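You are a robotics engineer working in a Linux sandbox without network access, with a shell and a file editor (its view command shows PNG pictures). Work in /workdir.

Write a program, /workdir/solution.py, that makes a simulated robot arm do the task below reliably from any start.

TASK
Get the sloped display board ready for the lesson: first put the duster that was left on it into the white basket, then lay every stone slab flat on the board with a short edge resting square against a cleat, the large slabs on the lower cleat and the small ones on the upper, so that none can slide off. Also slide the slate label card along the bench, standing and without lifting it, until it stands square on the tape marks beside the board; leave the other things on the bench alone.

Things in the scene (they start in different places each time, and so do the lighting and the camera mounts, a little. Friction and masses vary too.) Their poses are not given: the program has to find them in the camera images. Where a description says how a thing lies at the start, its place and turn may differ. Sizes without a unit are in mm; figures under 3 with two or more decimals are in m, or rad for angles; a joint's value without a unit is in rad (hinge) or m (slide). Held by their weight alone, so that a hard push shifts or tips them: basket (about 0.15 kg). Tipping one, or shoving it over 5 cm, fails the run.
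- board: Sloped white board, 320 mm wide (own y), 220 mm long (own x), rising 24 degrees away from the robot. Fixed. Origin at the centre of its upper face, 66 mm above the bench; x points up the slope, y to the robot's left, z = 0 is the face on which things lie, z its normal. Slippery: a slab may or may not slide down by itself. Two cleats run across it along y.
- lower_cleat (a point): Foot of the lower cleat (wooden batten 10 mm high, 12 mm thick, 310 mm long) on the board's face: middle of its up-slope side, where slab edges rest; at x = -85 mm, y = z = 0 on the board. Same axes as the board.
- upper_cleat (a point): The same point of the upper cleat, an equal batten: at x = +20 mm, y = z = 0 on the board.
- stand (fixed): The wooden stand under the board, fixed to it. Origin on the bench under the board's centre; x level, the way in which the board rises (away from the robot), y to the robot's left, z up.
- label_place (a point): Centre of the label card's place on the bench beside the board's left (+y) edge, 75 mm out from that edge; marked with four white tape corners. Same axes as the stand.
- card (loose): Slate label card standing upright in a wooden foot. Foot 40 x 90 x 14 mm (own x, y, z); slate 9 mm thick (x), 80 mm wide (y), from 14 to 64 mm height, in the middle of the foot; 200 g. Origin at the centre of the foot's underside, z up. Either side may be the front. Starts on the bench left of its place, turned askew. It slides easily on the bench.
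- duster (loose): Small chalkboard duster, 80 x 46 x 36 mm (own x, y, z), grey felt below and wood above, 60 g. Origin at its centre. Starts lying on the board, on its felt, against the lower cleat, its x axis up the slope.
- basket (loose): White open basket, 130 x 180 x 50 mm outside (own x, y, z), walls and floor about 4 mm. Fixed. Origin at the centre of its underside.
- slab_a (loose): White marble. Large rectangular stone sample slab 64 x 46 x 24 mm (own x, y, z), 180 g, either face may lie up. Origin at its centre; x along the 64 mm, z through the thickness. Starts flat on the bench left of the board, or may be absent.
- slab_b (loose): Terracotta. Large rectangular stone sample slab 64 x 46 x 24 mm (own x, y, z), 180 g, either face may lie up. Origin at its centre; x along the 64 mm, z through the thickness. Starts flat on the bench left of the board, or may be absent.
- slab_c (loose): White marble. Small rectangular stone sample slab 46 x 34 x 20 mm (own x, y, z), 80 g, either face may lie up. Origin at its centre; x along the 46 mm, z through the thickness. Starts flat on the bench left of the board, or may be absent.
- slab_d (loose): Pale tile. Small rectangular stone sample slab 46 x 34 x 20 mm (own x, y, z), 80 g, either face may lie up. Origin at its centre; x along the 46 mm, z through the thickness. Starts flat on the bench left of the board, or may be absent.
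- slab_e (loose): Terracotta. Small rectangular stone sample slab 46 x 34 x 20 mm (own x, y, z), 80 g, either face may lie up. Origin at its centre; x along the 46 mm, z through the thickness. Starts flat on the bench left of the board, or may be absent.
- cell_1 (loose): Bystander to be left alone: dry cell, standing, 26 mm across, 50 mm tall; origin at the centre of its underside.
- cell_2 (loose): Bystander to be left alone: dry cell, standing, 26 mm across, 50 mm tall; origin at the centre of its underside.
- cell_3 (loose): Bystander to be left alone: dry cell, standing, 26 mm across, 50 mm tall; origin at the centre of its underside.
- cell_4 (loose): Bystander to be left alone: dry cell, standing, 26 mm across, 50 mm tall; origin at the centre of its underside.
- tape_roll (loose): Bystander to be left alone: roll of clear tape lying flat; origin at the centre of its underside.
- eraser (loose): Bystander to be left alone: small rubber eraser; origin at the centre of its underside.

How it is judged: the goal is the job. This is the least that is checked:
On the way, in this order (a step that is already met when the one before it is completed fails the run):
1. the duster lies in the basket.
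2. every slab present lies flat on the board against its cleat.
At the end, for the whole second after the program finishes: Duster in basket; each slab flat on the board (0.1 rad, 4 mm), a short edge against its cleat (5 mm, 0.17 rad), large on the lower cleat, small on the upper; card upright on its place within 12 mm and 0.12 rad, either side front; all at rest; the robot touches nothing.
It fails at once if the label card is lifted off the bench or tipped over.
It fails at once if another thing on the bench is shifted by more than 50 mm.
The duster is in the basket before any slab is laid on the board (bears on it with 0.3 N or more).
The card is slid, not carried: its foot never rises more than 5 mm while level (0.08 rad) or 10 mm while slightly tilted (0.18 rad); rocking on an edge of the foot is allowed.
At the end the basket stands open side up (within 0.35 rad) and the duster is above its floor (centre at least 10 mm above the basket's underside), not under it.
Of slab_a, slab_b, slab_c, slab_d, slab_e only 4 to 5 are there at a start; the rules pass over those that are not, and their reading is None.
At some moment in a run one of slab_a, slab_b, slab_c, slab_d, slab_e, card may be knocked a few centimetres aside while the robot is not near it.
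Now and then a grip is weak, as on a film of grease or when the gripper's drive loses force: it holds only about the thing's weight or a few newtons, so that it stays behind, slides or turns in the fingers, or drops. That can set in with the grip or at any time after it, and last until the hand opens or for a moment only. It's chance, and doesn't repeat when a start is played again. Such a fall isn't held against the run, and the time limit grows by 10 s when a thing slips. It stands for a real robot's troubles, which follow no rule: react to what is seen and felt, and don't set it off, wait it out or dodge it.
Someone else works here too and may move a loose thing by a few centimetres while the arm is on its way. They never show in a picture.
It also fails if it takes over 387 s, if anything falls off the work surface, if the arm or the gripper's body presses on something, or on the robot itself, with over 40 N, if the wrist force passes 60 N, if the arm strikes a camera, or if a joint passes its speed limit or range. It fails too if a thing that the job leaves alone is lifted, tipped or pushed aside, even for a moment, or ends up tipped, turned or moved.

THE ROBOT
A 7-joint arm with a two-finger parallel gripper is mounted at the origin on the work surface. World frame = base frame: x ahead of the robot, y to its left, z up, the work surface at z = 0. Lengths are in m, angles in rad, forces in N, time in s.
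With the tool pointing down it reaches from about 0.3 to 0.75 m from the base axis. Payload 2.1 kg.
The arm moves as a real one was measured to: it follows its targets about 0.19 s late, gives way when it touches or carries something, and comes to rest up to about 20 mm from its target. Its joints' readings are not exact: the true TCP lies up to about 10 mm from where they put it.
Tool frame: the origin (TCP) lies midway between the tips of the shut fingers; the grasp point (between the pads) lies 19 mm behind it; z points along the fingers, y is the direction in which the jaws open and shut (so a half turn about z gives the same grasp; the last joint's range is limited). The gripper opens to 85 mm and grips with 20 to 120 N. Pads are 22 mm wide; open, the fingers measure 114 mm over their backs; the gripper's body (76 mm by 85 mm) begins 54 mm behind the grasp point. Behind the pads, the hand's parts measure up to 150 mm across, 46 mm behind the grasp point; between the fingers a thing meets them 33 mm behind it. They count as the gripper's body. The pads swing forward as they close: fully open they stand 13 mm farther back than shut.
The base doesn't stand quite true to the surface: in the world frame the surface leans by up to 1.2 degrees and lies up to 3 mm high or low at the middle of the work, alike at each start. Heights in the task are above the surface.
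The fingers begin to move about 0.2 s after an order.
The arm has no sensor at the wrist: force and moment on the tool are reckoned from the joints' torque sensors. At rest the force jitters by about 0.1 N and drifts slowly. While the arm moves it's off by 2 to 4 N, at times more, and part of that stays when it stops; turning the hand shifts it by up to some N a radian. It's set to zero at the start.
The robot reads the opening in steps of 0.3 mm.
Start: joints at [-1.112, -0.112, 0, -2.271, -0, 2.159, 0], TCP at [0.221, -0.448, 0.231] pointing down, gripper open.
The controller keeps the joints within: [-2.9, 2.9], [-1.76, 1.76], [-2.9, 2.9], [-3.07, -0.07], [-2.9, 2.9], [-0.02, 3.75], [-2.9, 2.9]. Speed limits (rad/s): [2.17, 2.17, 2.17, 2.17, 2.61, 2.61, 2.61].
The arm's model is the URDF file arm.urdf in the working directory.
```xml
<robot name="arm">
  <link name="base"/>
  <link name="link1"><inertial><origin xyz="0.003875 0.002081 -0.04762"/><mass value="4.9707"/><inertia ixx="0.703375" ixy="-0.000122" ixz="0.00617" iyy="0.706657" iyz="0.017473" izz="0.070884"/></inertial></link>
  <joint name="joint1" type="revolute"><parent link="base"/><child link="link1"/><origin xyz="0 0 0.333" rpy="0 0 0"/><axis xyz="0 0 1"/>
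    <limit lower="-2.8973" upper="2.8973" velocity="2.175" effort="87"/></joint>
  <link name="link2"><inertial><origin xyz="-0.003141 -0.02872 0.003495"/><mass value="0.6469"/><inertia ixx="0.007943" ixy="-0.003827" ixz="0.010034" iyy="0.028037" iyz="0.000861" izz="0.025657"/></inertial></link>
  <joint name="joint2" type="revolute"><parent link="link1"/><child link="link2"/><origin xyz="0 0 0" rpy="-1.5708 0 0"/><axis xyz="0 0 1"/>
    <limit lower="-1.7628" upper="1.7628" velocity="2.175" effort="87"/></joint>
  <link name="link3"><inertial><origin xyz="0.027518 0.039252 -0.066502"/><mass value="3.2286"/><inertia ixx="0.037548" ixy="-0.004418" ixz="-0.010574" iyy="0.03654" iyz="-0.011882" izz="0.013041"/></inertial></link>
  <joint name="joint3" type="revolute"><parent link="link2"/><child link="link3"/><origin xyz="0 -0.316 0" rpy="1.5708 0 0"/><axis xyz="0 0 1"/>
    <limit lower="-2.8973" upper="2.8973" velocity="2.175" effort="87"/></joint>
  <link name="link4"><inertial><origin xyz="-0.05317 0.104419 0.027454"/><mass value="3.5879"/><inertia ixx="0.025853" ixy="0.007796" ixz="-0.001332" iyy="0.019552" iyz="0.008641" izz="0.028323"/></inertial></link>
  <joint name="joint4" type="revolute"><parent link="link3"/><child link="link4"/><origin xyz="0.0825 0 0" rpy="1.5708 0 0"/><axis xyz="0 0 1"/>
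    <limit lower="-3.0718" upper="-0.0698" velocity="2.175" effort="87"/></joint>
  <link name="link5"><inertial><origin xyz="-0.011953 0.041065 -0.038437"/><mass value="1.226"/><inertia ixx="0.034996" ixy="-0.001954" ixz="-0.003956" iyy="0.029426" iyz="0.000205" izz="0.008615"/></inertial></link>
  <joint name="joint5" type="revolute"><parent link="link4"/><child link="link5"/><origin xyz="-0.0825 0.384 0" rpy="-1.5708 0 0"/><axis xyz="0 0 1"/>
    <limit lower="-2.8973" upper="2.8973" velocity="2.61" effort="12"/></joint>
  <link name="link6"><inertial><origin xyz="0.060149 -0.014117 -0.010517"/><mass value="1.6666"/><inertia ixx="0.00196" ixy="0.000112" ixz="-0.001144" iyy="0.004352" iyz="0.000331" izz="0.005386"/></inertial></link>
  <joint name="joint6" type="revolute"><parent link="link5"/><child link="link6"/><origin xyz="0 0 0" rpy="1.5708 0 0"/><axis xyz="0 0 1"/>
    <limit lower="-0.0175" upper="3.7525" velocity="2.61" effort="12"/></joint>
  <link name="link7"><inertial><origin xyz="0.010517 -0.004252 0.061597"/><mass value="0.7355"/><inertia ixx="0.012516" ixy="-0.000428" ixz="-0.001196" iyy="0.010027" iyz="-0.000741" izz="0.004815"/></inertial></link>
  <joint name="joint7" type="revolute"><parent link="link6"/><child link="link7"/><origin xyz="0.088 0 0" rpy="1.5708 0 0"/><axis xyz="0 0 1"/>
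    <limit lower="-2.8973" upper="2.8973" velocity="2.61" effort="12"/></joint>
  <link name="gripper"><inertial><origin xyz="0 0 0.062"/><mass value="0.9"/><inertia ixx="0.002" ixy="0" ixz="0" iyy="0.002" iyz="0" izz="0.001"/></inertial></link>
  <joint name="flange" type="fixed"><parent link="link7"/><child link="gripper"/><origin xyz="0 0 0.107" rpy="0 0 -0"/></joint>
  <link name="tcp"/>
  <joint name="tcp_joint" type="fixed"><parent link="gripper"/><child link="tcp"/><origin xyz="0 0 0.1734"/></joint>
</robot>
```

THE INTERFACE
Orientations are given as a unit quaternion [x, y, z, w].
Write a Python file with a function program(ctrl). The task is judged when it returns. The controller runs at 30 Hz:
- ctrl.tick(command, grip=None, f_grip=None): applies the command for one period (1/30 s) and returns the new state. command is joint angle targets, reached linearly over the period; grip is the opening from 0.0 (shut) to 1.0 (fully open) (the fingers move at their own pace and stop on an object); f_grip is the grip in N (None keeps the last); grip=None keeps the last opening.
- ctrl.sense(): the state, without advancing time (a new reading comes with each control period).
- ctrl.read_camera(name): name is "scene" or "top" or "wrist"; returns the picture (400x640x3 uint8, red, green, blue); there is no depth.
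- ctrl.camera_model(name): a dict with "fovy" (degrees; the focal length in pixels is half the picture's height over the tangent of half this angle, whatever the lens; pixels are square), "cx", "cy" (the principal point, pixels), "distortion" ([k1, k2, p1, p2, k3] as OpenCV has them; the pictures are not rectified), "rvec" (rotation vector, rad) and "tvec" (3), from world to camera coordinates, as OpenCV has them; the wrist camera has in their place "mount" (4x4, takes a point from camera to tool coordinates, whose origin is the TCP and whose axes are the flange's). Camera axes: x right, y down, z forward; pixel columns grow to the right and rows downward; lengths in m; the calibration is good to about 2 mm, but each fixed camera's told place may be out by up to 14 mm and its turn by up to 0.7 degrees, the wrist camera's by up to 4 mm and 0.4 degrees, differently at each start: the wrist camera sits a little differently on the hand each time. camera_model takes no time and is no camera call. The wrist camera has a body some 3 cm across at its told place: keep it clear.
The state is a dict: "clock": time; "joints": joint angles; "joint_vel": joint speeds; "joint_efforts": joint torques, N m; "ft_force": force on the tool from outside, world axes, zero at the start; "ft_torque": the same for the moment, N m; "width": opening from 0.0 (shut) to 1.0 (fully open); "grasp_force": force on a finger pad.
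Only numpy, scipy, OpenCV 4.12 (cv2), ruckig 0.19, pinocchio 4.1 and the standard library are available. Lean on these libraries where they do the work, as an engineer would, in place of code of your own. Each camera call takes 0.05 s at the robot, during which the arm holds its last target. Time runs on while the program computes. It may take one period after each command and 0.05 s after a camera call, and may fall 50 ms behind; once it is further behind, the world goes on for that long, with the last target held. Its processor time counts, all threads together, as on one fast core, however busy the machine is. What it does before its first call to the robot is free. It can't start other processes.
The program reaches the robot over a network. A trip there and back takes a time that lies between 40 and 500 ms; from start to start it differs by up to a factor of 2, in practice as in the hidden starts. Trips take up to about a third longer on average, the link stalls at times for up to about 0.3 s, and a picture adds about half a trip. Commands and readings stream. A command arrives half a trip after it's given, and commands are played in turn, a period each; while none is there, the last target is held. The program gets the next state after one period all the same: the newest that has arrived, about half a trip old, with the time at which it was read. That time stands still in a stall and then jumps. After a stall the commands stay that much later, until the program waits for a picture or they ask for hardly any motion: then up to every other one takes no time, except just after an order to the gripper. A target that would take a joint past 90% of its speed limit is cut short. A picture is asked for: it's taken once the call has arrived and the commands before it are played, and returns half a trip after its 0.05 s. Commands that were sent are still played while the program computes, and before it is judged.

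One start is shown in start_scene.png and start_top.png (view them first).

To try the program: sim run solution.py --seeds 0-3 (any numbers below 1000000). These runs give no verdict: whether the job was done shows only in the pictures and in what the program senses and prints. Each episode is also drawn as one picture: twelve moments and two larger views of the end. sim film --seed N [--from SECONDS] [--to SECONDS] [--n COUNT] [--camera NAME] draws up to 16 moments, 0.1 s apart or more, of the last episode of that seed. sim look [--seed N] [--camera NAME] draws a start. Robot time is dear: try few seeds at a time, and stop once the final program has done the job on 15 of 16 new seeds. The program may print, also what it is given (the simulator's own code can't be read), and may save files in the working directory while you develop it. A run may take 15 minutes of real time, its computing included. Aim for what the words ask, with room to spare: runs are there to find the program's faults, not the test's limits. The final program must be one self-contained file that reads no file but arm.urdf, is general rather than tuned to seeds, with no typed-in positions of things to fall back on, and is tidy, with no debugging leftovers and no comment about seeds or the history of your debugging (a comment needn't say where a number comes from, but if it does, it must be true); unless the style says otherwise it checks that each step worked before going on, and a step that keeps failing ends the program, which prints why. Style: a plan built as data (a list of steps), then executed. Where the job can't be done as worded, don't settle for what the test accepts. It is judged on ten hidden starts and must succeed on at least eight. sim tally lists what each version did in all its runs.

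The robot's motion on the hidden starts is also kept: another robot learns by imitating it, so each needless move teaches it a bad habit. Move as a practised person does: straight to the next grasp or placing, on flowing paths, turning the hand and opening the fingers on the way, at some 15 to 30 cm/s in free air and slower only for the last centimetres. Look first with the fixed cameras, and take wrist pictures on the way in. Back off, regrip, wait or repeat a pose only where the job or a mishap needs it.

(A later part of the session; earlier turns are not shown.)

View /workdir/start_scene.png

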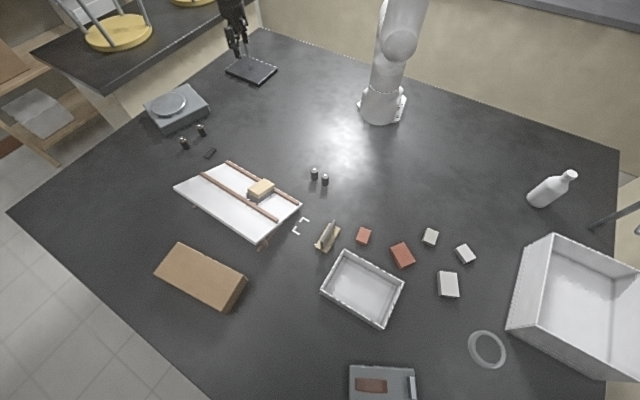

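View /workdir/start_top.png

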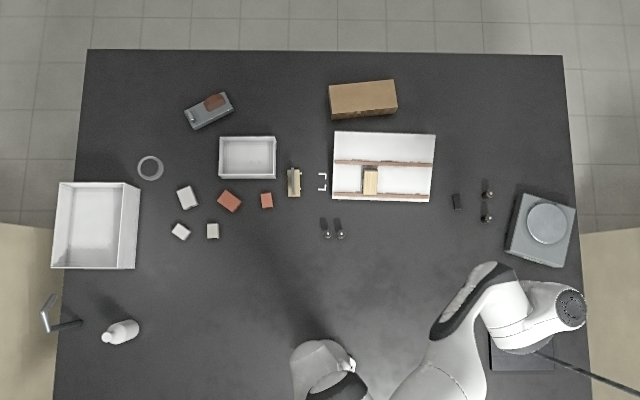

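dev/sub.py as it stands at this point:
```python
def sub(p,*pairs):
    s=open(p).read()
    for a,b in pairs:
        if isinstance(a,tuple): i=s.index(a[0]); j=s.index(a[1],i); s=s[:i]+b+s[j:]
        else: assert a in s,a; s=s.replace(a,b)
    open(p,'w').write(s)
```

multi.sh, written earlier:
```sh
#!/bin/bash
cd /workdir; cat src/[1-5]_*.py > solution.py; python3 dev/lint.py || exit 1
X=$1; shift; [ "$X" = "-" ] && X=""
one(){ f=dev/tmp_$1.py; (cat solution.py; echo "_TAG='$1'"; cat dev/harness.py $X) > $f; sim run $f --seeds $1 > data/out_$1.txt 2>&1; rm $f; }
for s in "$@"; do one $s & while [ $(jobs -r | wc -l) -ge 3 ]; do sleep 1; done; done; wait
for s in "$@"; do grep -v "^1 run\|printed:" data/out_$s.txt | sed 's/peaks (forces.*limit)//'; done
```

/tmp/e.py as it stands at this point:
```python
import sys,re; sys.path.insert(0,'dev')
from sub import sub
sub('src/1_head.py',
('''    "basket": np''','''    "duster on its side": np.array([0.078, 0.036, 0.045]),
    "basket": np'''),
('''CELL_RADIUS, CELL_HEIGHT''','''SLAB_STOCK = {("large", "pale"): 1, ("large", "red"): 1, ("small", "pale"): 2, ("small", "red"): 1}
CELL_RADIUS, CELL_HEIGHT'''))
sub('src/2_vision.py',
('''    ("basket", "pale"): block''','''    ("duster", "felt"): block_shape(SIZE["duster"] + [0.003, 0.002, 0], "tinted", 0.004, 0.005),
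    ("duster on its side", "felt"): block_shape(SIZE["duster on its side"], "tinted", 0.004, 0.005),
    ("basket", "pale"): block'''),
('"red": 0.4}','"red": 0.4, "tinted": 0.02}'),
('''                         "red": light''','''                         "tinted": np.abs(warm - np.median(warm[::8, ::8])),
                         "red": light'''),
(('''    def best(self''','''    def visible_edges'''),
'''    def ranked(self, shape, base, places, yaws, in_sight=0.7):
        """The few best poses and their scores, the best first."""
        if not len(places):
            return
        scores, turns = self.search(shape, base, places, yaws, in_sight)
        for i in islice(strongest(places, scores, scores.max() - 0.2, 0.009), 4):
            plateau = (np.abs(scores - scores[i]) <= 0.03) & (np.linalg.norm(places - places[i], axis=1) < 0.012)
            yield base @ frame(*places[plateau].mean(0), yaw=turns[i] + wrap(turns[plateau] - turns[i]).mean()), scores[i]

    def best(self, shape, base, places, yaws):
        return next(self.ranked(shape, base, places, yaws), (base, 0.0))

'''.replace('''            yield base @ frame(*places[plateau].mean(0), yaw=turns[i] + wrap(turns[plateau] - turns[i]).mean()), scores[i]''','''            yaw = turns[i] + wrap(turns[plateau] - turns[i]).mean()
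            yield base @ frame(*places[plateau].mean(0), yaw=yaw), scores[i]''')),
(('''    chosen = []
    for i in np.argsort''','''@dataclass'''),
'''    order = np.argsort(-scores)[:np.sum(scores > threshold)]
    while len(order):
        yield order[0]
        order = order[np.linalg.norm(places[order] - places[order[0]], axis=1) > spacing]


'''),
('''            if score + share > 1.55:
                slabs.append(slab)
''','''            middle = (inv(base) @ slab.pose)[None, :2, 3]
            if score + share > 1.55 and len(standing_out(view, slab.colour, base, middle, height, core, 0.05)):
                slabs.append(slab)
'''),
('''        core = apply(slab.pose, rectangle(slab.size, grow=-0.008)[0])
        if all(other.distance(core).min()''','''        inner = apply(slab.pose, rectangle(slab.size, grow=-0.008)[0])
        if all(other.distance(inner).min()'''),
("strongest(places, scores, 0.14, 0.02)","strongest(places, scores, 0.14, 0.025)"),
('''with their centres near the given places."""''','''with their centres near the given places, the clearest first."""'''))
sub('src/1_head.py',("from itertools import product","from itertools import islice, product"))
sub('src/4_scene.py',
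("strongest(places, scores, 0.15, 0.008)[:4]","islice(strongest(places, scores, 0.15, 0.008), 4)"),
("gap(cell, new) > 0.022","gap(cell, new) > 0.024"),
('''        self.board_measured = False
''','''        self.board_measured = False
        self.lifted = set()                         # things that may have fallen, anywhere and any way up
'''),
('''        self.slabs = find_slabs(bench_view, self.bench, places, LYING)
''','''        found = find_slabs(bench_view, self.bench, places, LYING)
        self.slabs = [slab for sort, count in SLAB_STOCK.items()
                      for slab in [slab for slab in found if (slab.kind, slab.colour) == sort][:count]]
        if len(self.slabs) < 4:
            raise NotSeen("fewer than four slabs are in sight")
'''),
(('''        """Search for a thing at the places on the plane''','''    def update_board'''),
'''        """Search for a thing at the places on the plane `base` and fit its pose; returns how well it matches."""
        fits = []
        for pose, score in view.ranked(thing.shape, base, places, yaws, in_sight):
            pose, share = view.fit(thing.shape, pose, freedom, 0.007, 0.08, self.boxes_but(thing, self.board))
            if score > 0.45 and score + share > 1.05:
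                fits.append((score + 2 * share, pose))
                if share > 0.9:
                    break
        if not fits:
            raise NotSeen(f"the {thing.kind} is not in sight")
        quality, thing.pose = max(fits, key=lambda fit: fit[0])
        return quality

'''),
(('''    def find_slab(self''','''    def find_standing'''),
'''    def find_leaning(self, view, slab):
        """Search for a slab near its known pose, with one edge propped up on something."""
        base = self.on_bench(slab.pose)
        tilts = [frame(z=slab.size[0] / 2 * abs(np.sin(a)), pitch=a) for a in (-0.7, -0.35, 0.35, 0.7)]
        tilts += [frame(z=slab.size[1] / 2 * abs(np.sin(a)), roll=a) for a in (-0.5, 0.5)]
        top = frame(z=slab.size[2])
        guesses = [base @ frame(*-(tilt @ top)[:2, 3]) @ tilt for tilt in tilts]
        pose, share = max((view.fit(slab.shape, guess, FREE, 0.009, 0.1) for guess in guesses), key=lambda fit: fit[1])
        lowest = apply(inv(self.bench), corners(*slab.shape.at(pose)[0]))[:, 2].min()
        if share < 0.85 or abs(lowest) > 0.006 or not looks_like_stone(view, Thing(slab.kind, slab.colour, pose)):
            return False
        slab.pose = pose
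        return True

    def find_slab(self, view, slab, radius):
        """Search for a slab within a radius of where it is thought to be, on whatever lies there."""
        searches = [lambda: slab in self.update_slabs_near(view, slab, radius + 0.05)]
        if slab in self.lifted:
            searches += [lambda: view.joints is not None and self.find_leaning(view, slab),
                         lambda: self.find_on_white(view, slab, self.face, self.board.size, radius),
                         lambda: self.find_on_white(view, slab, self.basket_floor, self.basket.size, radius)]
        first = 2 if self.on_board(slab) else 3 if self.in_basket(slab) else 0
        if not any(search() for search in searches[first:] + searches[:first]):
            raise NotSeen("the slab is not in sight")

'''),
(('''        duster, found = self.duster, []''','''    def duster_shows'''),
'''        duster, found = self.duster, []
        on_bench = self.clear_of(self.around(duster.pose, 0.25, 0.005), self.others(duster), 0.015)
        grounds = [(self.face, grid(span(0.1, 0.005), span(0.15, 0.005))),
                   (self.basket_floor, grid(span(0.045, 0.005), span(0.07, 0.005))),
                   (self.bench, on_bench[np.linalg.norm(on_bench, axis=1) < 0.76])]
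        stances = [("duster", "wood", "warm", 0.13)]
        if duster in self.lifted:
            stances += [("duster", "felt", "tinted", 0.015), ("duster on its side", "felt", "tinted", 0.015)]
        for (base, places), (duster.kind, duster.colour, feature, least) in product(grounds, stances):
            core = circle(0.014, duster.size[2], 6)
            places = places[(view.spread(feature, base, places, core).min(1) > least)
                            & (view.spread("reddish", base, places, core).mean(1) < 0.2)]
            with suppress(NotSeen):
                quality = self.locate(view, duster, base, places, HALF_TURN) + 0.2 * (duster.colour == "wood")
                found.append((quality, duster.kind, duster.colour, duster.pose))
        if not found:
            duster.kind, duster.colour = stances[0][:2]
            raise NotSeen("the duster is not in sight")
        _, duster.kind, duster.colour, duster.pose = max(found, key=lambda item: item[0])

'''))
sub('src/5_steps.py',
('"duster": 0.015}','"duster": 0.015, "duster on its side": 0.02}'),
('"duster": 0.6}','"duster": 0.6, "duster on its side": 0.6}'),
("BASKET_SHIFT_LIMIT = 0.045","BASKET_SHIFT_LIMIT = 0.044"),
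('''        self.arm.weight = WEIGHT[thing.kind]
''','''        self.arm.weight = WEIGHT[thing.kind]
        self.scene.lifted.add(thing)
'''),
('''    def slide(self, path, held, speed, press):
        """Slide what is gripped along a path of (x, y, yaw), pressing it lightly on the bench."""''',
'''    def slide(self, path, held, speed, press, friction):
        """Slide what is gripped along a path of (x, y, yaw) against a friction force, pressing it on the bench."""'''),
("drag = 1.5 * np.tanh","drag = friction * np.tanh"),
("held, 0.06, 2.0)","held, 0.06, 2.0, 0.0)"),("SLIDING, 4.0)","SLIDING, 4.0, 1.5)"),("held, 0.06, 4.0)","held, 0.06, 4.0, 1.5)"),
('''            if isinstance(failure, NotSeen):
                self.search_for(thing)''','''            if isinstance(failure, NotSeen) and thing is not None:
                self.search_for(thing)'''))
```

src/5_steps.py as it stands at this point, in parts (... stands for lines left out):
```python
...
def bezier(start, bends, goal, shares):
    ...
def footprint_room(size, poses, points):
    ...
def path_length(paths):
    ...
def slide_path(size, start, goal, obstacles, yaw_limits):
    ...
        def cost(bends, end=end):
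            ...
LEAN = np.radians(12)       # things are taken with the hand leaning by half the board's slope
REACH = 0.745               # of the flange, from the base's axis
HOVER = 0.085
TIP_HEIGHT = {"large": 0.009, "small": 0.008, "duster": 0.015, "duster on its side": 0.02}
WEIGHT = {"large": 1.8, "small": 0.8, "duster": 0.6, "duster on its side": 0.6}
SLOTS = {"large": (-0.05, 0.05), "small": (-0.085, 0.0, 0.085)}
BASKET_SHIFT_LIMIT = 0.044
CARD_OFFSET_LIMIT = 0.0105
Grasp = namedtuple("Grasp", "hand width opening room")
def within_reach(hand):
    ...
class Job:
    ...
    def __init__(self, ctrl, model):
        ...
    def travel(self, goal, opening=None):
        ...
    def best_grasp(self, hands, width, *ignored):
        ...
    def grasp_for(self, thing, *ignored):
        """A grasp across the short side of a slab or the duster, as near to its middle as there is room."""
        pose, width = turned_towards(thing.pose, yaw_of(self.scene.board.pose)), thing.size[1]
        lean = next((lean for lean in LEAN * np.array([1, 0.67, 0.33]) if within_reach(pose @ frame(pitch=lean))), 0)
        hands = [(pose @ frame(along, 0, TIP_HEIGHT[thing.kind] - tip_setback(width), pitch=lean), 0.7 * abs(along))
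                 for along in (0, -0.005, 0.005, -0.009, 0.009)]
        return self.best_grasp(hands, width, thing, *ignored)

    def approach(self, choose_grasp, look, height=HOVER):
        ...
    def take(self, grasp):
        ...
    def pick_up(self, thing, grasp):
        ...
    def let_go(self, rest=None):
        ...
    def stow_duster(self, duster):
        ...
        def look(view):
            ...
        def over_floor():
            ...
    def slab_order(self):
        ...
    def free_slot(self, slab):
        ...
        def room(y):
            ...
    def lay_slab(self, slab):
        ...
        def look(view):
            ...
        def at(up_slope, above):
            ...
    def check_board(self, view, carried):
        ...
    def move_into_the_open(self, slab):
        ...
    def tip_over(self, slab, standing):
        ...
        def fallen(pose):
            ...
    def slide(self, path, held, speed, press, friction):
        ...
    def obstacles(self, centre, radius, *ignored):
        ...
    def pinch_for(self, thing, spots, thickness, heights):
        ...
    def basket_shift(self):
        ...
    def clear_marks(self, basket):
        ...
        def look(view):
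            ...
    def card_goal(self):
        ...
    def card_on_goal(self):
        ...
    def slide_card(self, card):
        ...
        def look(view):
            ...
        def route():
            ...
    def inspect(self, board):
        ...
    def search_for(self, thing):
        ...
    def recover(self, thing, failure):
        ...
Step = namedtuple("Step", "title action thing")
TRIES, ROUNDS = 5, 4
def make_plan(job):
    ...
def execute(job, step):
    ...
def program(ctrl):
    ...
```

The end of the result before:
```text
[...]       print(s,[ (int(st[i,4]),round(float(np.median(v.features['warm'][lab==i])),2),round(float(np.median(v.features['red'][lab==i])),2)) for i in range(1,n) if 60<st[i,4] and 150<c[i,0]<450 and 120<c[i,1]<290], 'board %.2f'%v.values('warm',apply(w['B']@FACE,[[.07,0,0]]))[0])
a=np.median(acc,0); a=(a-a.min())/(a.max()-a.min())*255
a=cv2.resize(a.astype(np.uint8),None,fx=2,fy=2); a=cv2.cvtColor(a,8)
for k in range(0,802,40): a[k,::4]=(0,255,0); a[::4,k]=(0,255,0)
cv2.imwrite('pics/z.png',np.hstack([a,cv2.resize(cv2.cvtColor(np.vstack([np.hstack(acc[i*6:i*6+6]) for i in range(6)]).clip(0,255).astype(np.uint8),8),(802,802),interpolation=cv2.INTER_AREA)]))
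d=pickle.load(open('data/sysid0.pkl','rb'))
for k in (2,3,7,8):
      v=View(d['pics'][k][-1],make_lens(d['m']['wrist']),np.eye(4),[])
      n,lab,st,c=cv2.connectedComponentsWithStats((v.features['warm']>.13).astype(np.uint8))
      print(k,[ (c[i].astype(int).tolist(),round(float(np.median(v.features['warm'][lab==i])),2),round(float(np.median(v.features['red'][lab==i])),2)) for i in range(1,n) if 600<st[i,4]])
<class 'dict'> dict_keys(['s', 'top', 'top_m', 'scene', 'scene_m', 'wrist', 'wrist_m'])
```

```bash
cd /workdir; cat dev/c1.py - > dev/c3.py <<'E'
L=load(17); ims=[]
for i in (3,5,7):
    p=L['pics'][i]; sc=scene_at(p); v=mk(p); sc.lifted.add(sc.duster); sc.find_duster(v); P=sc.duster.pose
    for key in (('duster','felt'),('duster on its side','felt')):
        s=SHAPES[key]; pose,score=v.best(s,sc.bench,sc.around(P,.02,.005),HALF_TURN)
        for fr in (LYING,LYING_HEIGHT_FREE):
            q,sh=v.fit(s,pose,fr,.007,.08); print(i,key,'%.2f %.2f'%(score,sh),(inv(sc.bench)@q)[:3,3]*1e3)
        im=cv2.resize(p['rgb'][:,:,::-1],None,fx=3,fy=3); px=v.visible_edges(s,q,())[0]
        for x in px: cv2.circle(im,tuple(((x+.5)*3).astype(int)),1,(0,255,0),-1)
        c=(px.mean(0)*3).astype(int); ims.append(im[c[1]-190:c[1]+190,c[0]-190:c[0]+190])
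cv2.imwrite('pics/z.png',np.hstack(ims[:4]))
E
python3 dev/c3.py
cat dev/c1.py - > dev/c4.py <<'E'
class C:
    def __init__(s,d): s.d=d
    def sense(s): return s.d['s']
    def camera_model(s,n): return s.d[n+'_m']
    def read_camera(s,n): return s.d[n]
model=pin.buildModelFromUrdf('arm.urdf')
for s in range(60):
    d=pickle.load(open(f'data/s{s}.pkl','rb')); w=pickle.load(open(f'data/w{s}.pkl','rb')); j=Job(C(d),model); t0=time.time()
    try: j.scene.survey()
    except StepFailed as e: print(s,e); continue
    sc=j.scene; x=(inv(sc.face)@sc.duster.pose)[0,3]*1e3; e=[gap(sc.card.pose,w['C']),gap(sc.basket.pose,w['K']),gap(sc.board.pose,w['B'])]
    if len(sc.slabs)!=len(w['S']) or abs(x+45)>6 or max(e)>.004 or len(sc.cells)!=len(w['cells']): print(s,len(sc.slabs),len(w['S']),'duster %.0f'%x,np.array(e)*1e3,len(sc.cells),len(w['cells']),'%.2f'%(time.time()-t0))
E
python3 dev/c4.py
```

View /workdir/pics/z.png

```text
3 ('duster', 'felt') 0.82 0.52 [597.2 -71.3   0. ]
3 ('duster', 'felt') 0.82 1.00 [597.9 -72.    9.8]
3 ('duster on its side', 'felt') 0.72 0.66 [594.5 -75.3   0. ]
3 ('duster on its side', 'felt') 0.72 0.66 [594.5 -75.4   3.1]
5 ('duster', 'felt') 0.87 0.65 [597.5 -71.5   0. ]
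5 ('duster', 'felt') 0.87 1.00 [598.  -72.1   9.2]
5 ('duster on its side', 'felt') 0.67 0.66 [601.3 -68.6   0. ]
5 ('duster on its side', 'felt') 0.67 0.66 [601.  -69.    3.3]
7 ('duster', 'felt') 0.85 0.62 [597.4 -71.4   0. ]
7 ('duster', 'felt') 0.85 1.00 [598.  -72.1   9.2]
7 ('duster on its side', 'felt') 0.66 0.66 [601.3 -68.7   0. ]
7 ('duster on its side', 'felt') 0.66 0.66 [601.  -69.    3.3]
0 5 5 duster -44 [0.3 0.  0. ] 2 1 0.36
4 5 5 duster -43 [0.5 0.  0. ] 2 1 0.35
5 5 5 duster -43 [0.1 0.  0. ] 2 1 0.33
7 5 5 duster -46 [0.1 0.  0. ] 2 1 0.34
15 5 5 duster -44 [0.1 0.  0. ] 2 0 0.31
18 5 5 duster -52 [0.1 0.  0. ] 1 0 0.34
23 4 4 duster -52 [0.1 0.  0. ] 2 2 0.34
24 4 4 duster -45 [0.2 0.  0. ] 2 1 0.34
27 5 5 duster -45 [0.1 0.  0. ] 1 0 0.32
30 4 4 duster -51 [0.1 0.  0. ] 2 2 0.34
39 5 5 duster -44 [0.2 0.  0. ] 2 1 0.34
40 5 5 duster -51 [0.3 0.  0.5] 1 0 0.37
49 4 4 duster -51 [0.2 0.  0. ] 2 2 0.35
50 4 4 duster -44 [0.1 0.  0. ] 2 1 0.34
51 5 5 duster -55 [0.1 0.  0. ] 2 2 0.35
52 4 4 duster -44 [0.1 0.  0. ] 2 1 0.33
56 4 4 duster -52 [0.1 0.  0. ] 2 2 0.32
57 4 4 duster -52 [0.1 0.  0. ] 2 2 0.33
```

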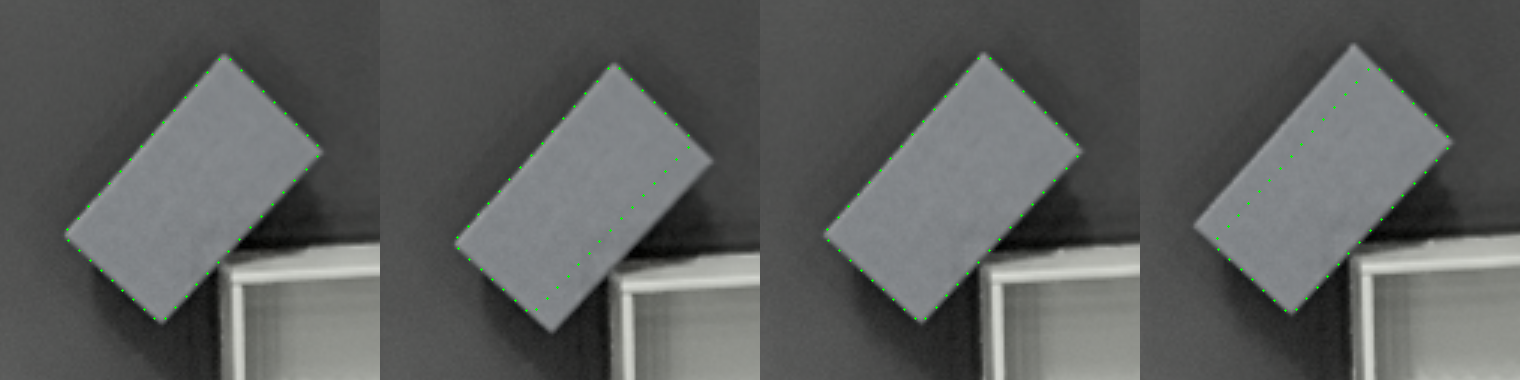

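```bash
cd /workdir; cat > /tmp/e.py <<'E'
import sys,re; sys.path.insert(0,'dev')
from sub import sub
sub('src/2_vision.py',("[0.003, 0.002, 0]","[0.004, 0.003, 0]"))
sub('src/4_scene.py',
('''        stances = [("duster", "wood", "warm", 0.13)]
        if duster in self.lifted:
''','''        stances, freedom = [("duster", "wood", "warm", 0.13)], LYING
        if duster in self.lifted:
            freedom = LYING_HEIGHT_FREE
'''),("places, HALF_TURN) + 0.2 *","places, HALF_TURN, freedom) + 0.2 *"))
sub('src/5_steps.py',
('''        hands = [(pose @ frame(along, 0, TIP_HEIGHT[thing.kind] - tip_setback(width), pitch=lean), 0.7 * abs(along))
                 for along in (0, -0.005, 0.005, -0.009, 0.009)]''',
'''        hands = [(pose @ frame(along, 0, TIP_HEIGHT[thing.kind] - tip_setback(width), pitch=lean), 0.7 * abs(along))
                 for along in span(0.027 if thing is self.scene.duster else 0.009, 0.0045)]'''))
E
python3 /tmp/e.py; (dev/multi.sh dev/drop.py 17 21 & sleep 5; dev/multi.sh - 40; wait; dev/multi.sh - 33 56 49)
```

```text
seed 40: ran (96.36 s, 1.38 s of it while the program computed)
  : {'wrist_N': 15.26, 'joint_speed': 0.55}; upsets: ['slab_d knocked at 18.2 s']
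    28.7 Trying to lay a small pale slab: the fingers closed to 0 mm, not 34 mm.
    53.0 Trying to lay a small pale slab: the slab is not in sight.
    82.4 The basket stood on the tape marks; slid it 40 mm aside.
    92.8   slabs (-0.3 49 0.00) (-0.9 -53 -0.00) (0.2 -87 -0.01) (-0.4 83 0.00) (0.1 -1 0.00)
    92.8   card [-1.6 -2.2 -1.3] -0.0023591245707690334
    92.8 The board is ready.
seed 40 drawn, picture: /workdir/pics/film_100_40.png
seed 17: ran (123.8 s, 3.38 s of it while the program computed)
  : {'wrist_N': 11.43, 'joint_speed': 0.6}; upsets: ['slab_d knocked at 38.8 s']
    6.2 FORCED DROP edge
    7.6 Trying to put the duster into the basket: it slipped out of the fingers.
    18.0 Trying to put the duster into the basket: the duster is not in the basket.
    52.5 FORCED DROP board
    54.5 Trying to lay a small pale slab: it slipped out of the fingers.
    120.3   slabs (-0.5 -53 -0.01) (-0.6 51 0.01) (-0.2 -0 -0.00) (-0.3 83 -0.00) (0.0 -90 0.01)
    120.3   card [-0.8  0.1 -3.1] -8.274538480490534e-05
    120.3 The board is ready.
seed 17 drawn, picture: /workdir/pics/film_99_17.png
seed 21: ran (109.95 s, 2.9 s of it while the program computed)
  : {'wrist_N': 19.01, 'joint_speed': 0.56}; upsets: ['slab_b knocked at 46.0 s']
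    17.2 FORCED DROP edge
    18.7 Trying to lay a small pale slab: it slipped out of the fingers.
    32.4   held changed small [ 5.1  0.  -4.6] -0.13
    43.4 FORCED DROP board
    44.7 Trying to lay a large red slab: it slipped out of the fingers.
    106.4   slabs (-0.5 50 0.00) (-0.3 -52 0.00) (-0.3 -89 -0.01) (-0.0 -1 0.01) (-0.3 83 -0.01)
    106.4   card [ 1.2  1.6 -1.6] 0.0038204317186194547
    106.4 The board is ready.
seed 21 drawn, picture: /workdir/pics/film_98_21.png
seed 33: ran (76.93 s, 1.4 s of it while the program computed)
  : {'wrist_N': 16.03, 'joint_speed': 0.56}; upsets: ['basket was moved 18 mm at 7.0 s', 'slab_a knocked at 55.1 s']
    73.4   slabs (-0.5 51 0.00) (-0.3 -51 -0.00) (0.1 -1 0.00) (0.0 -87 -0.01) (0.5 84 -0.00)
    73.4   card [ 0.1  0.8 -4.1] -0.005682182029590477
    73.4 The board is ready.
seed 33 drawn, picture: /workdir/pics/film_101_33.png
seed 56: ran (82.58 s, 1.23 s of it while the program computed)
  : {'wrist_N': 14.81, 'joint_speed': 0.55}
    68.1 The basket stood on the tape marks; slid it 16 mm aside.
    78.4   slabs (-0.5 50 -0.00) (-0.3 -50 -0.00) (-0.3 -2 -0.00) (-0.3 -88 -0.02)
    78.4   card [-1.8 -1.1 -1.9] 0.006892962475950837
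    78.4 The board is ready.
seed 56 drawn, picture: /workdir/pics/film_102_56.png
seed 49: ran (71.65 s, 0.97 s of it while the program computed)
  : {'wrist_N': 13.44, 'joint_speed': 0.55}; upsets: ['basket was moved 26 mm at 7.2 s']
    68.6   slabs (-0.5 50 0.00) (-0.2 -50 -0.00) (-0.3 -87 -0.01) (0.0 -1 -0.01)
    68.6   card [-0.9 -0.7 -2.6] -0.006960123824243825
    68.6 The board is ready.
seed 49 drawn, picture: /workdir/pics/film_103_49.png
```

```bash
cd /workdir; python3 dev/show.py 40 "range(5,17)" | cut -c1-300
```

View /workdir/pics/v0.png

```text
5 18.7 err [-2.5 -1.1 -1.8]  large:1.00[-2.4 -0.1  0.4]p-0.00 board:0.95[-0.6 -0.2 -2.5]p-0.00
6 21.2 err [-1.8 -1.2 -1.5]  large:0.97[ 0.6 -0.2  0.4]p0.00
7 24.4 err [ 0.7 -1.7 -1.2]  small:1.00[1.6 0.2 3.4]p0.00 small:0.99[-1.8 -0.9  2.5]p-0.00 small:1.00[-0.2 -0.5 -0.7]p0.00
8 26.5 err [1.4 4.  0.3]  small:1.00[-1.9 -2.6  5.7]p-0.00 small:0.97[-0.3  0.1  0.5]p-0.00
9 30.7 err [ 1.3 -0.6  0.6]  small:0.93[-2.3 -0.4  0.6]p-0.00 small:0.96[-1.1 -0.5 -1.4]p-0.00
10 36.6 err [-1.9 -1.5 -1.9]  small:0.66[ 2.2 -1.3  0.1]p0.00 board:0.92[-0.9 -0.   0.8]p0.00 large:0.83[-1.1 -0.4  0. ]p-0.00
11 39.2 err [-4.8 -1.  -0.6]  small:0.92[2.  0.1 0.4]p-0.00
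12 42.5 err [-0.8  0.8 -2.1]  small:1.00[-0.7  0.8 -1.6]p-0.00 large:0.99[-6.   8.7 -3.4]p-0.00 card:0.87[-0.9 -1.  -1.9]p0.00
13 47.6 err [-1.1 -0.7 -2. ]  small:0.95[ 1.3  0.  -0.2]p0.00 board:0.94[ 0.3 -0.8  0.1]p-0.00 large:0.94[-0.7 -0.6 -1.2]p-0.00 small:0.85[-1.9  0.   0. ]p0.00
14 50.1 err [-1.4 -1.  -2. ]  small:0.95[2.  0.2 0.6]p-0.00
15 53.5 err [ 1.1  0.8 -1. ]  small:0.73[1.9 1.3 4.1]p-0.00 large:0.92[-4.8 -7.7 -1.9]p0.00
16 55.1 err [-0.7  2.3  0.6]  large:0.99[ 1.7 -2.2 -2.4]p0.00 small:1.00[-1.9 -1.8  3. ]p-0.00
calib [ -1.1  -0.7  -0.1  -6.1  20.7  -6.8  17.4   2.7  -0.1  -3.1   0.2   5.2   2.   -2.  -10.5  -2.9   6.8  -5.9   1.   -2.3   6.   14.7]
```

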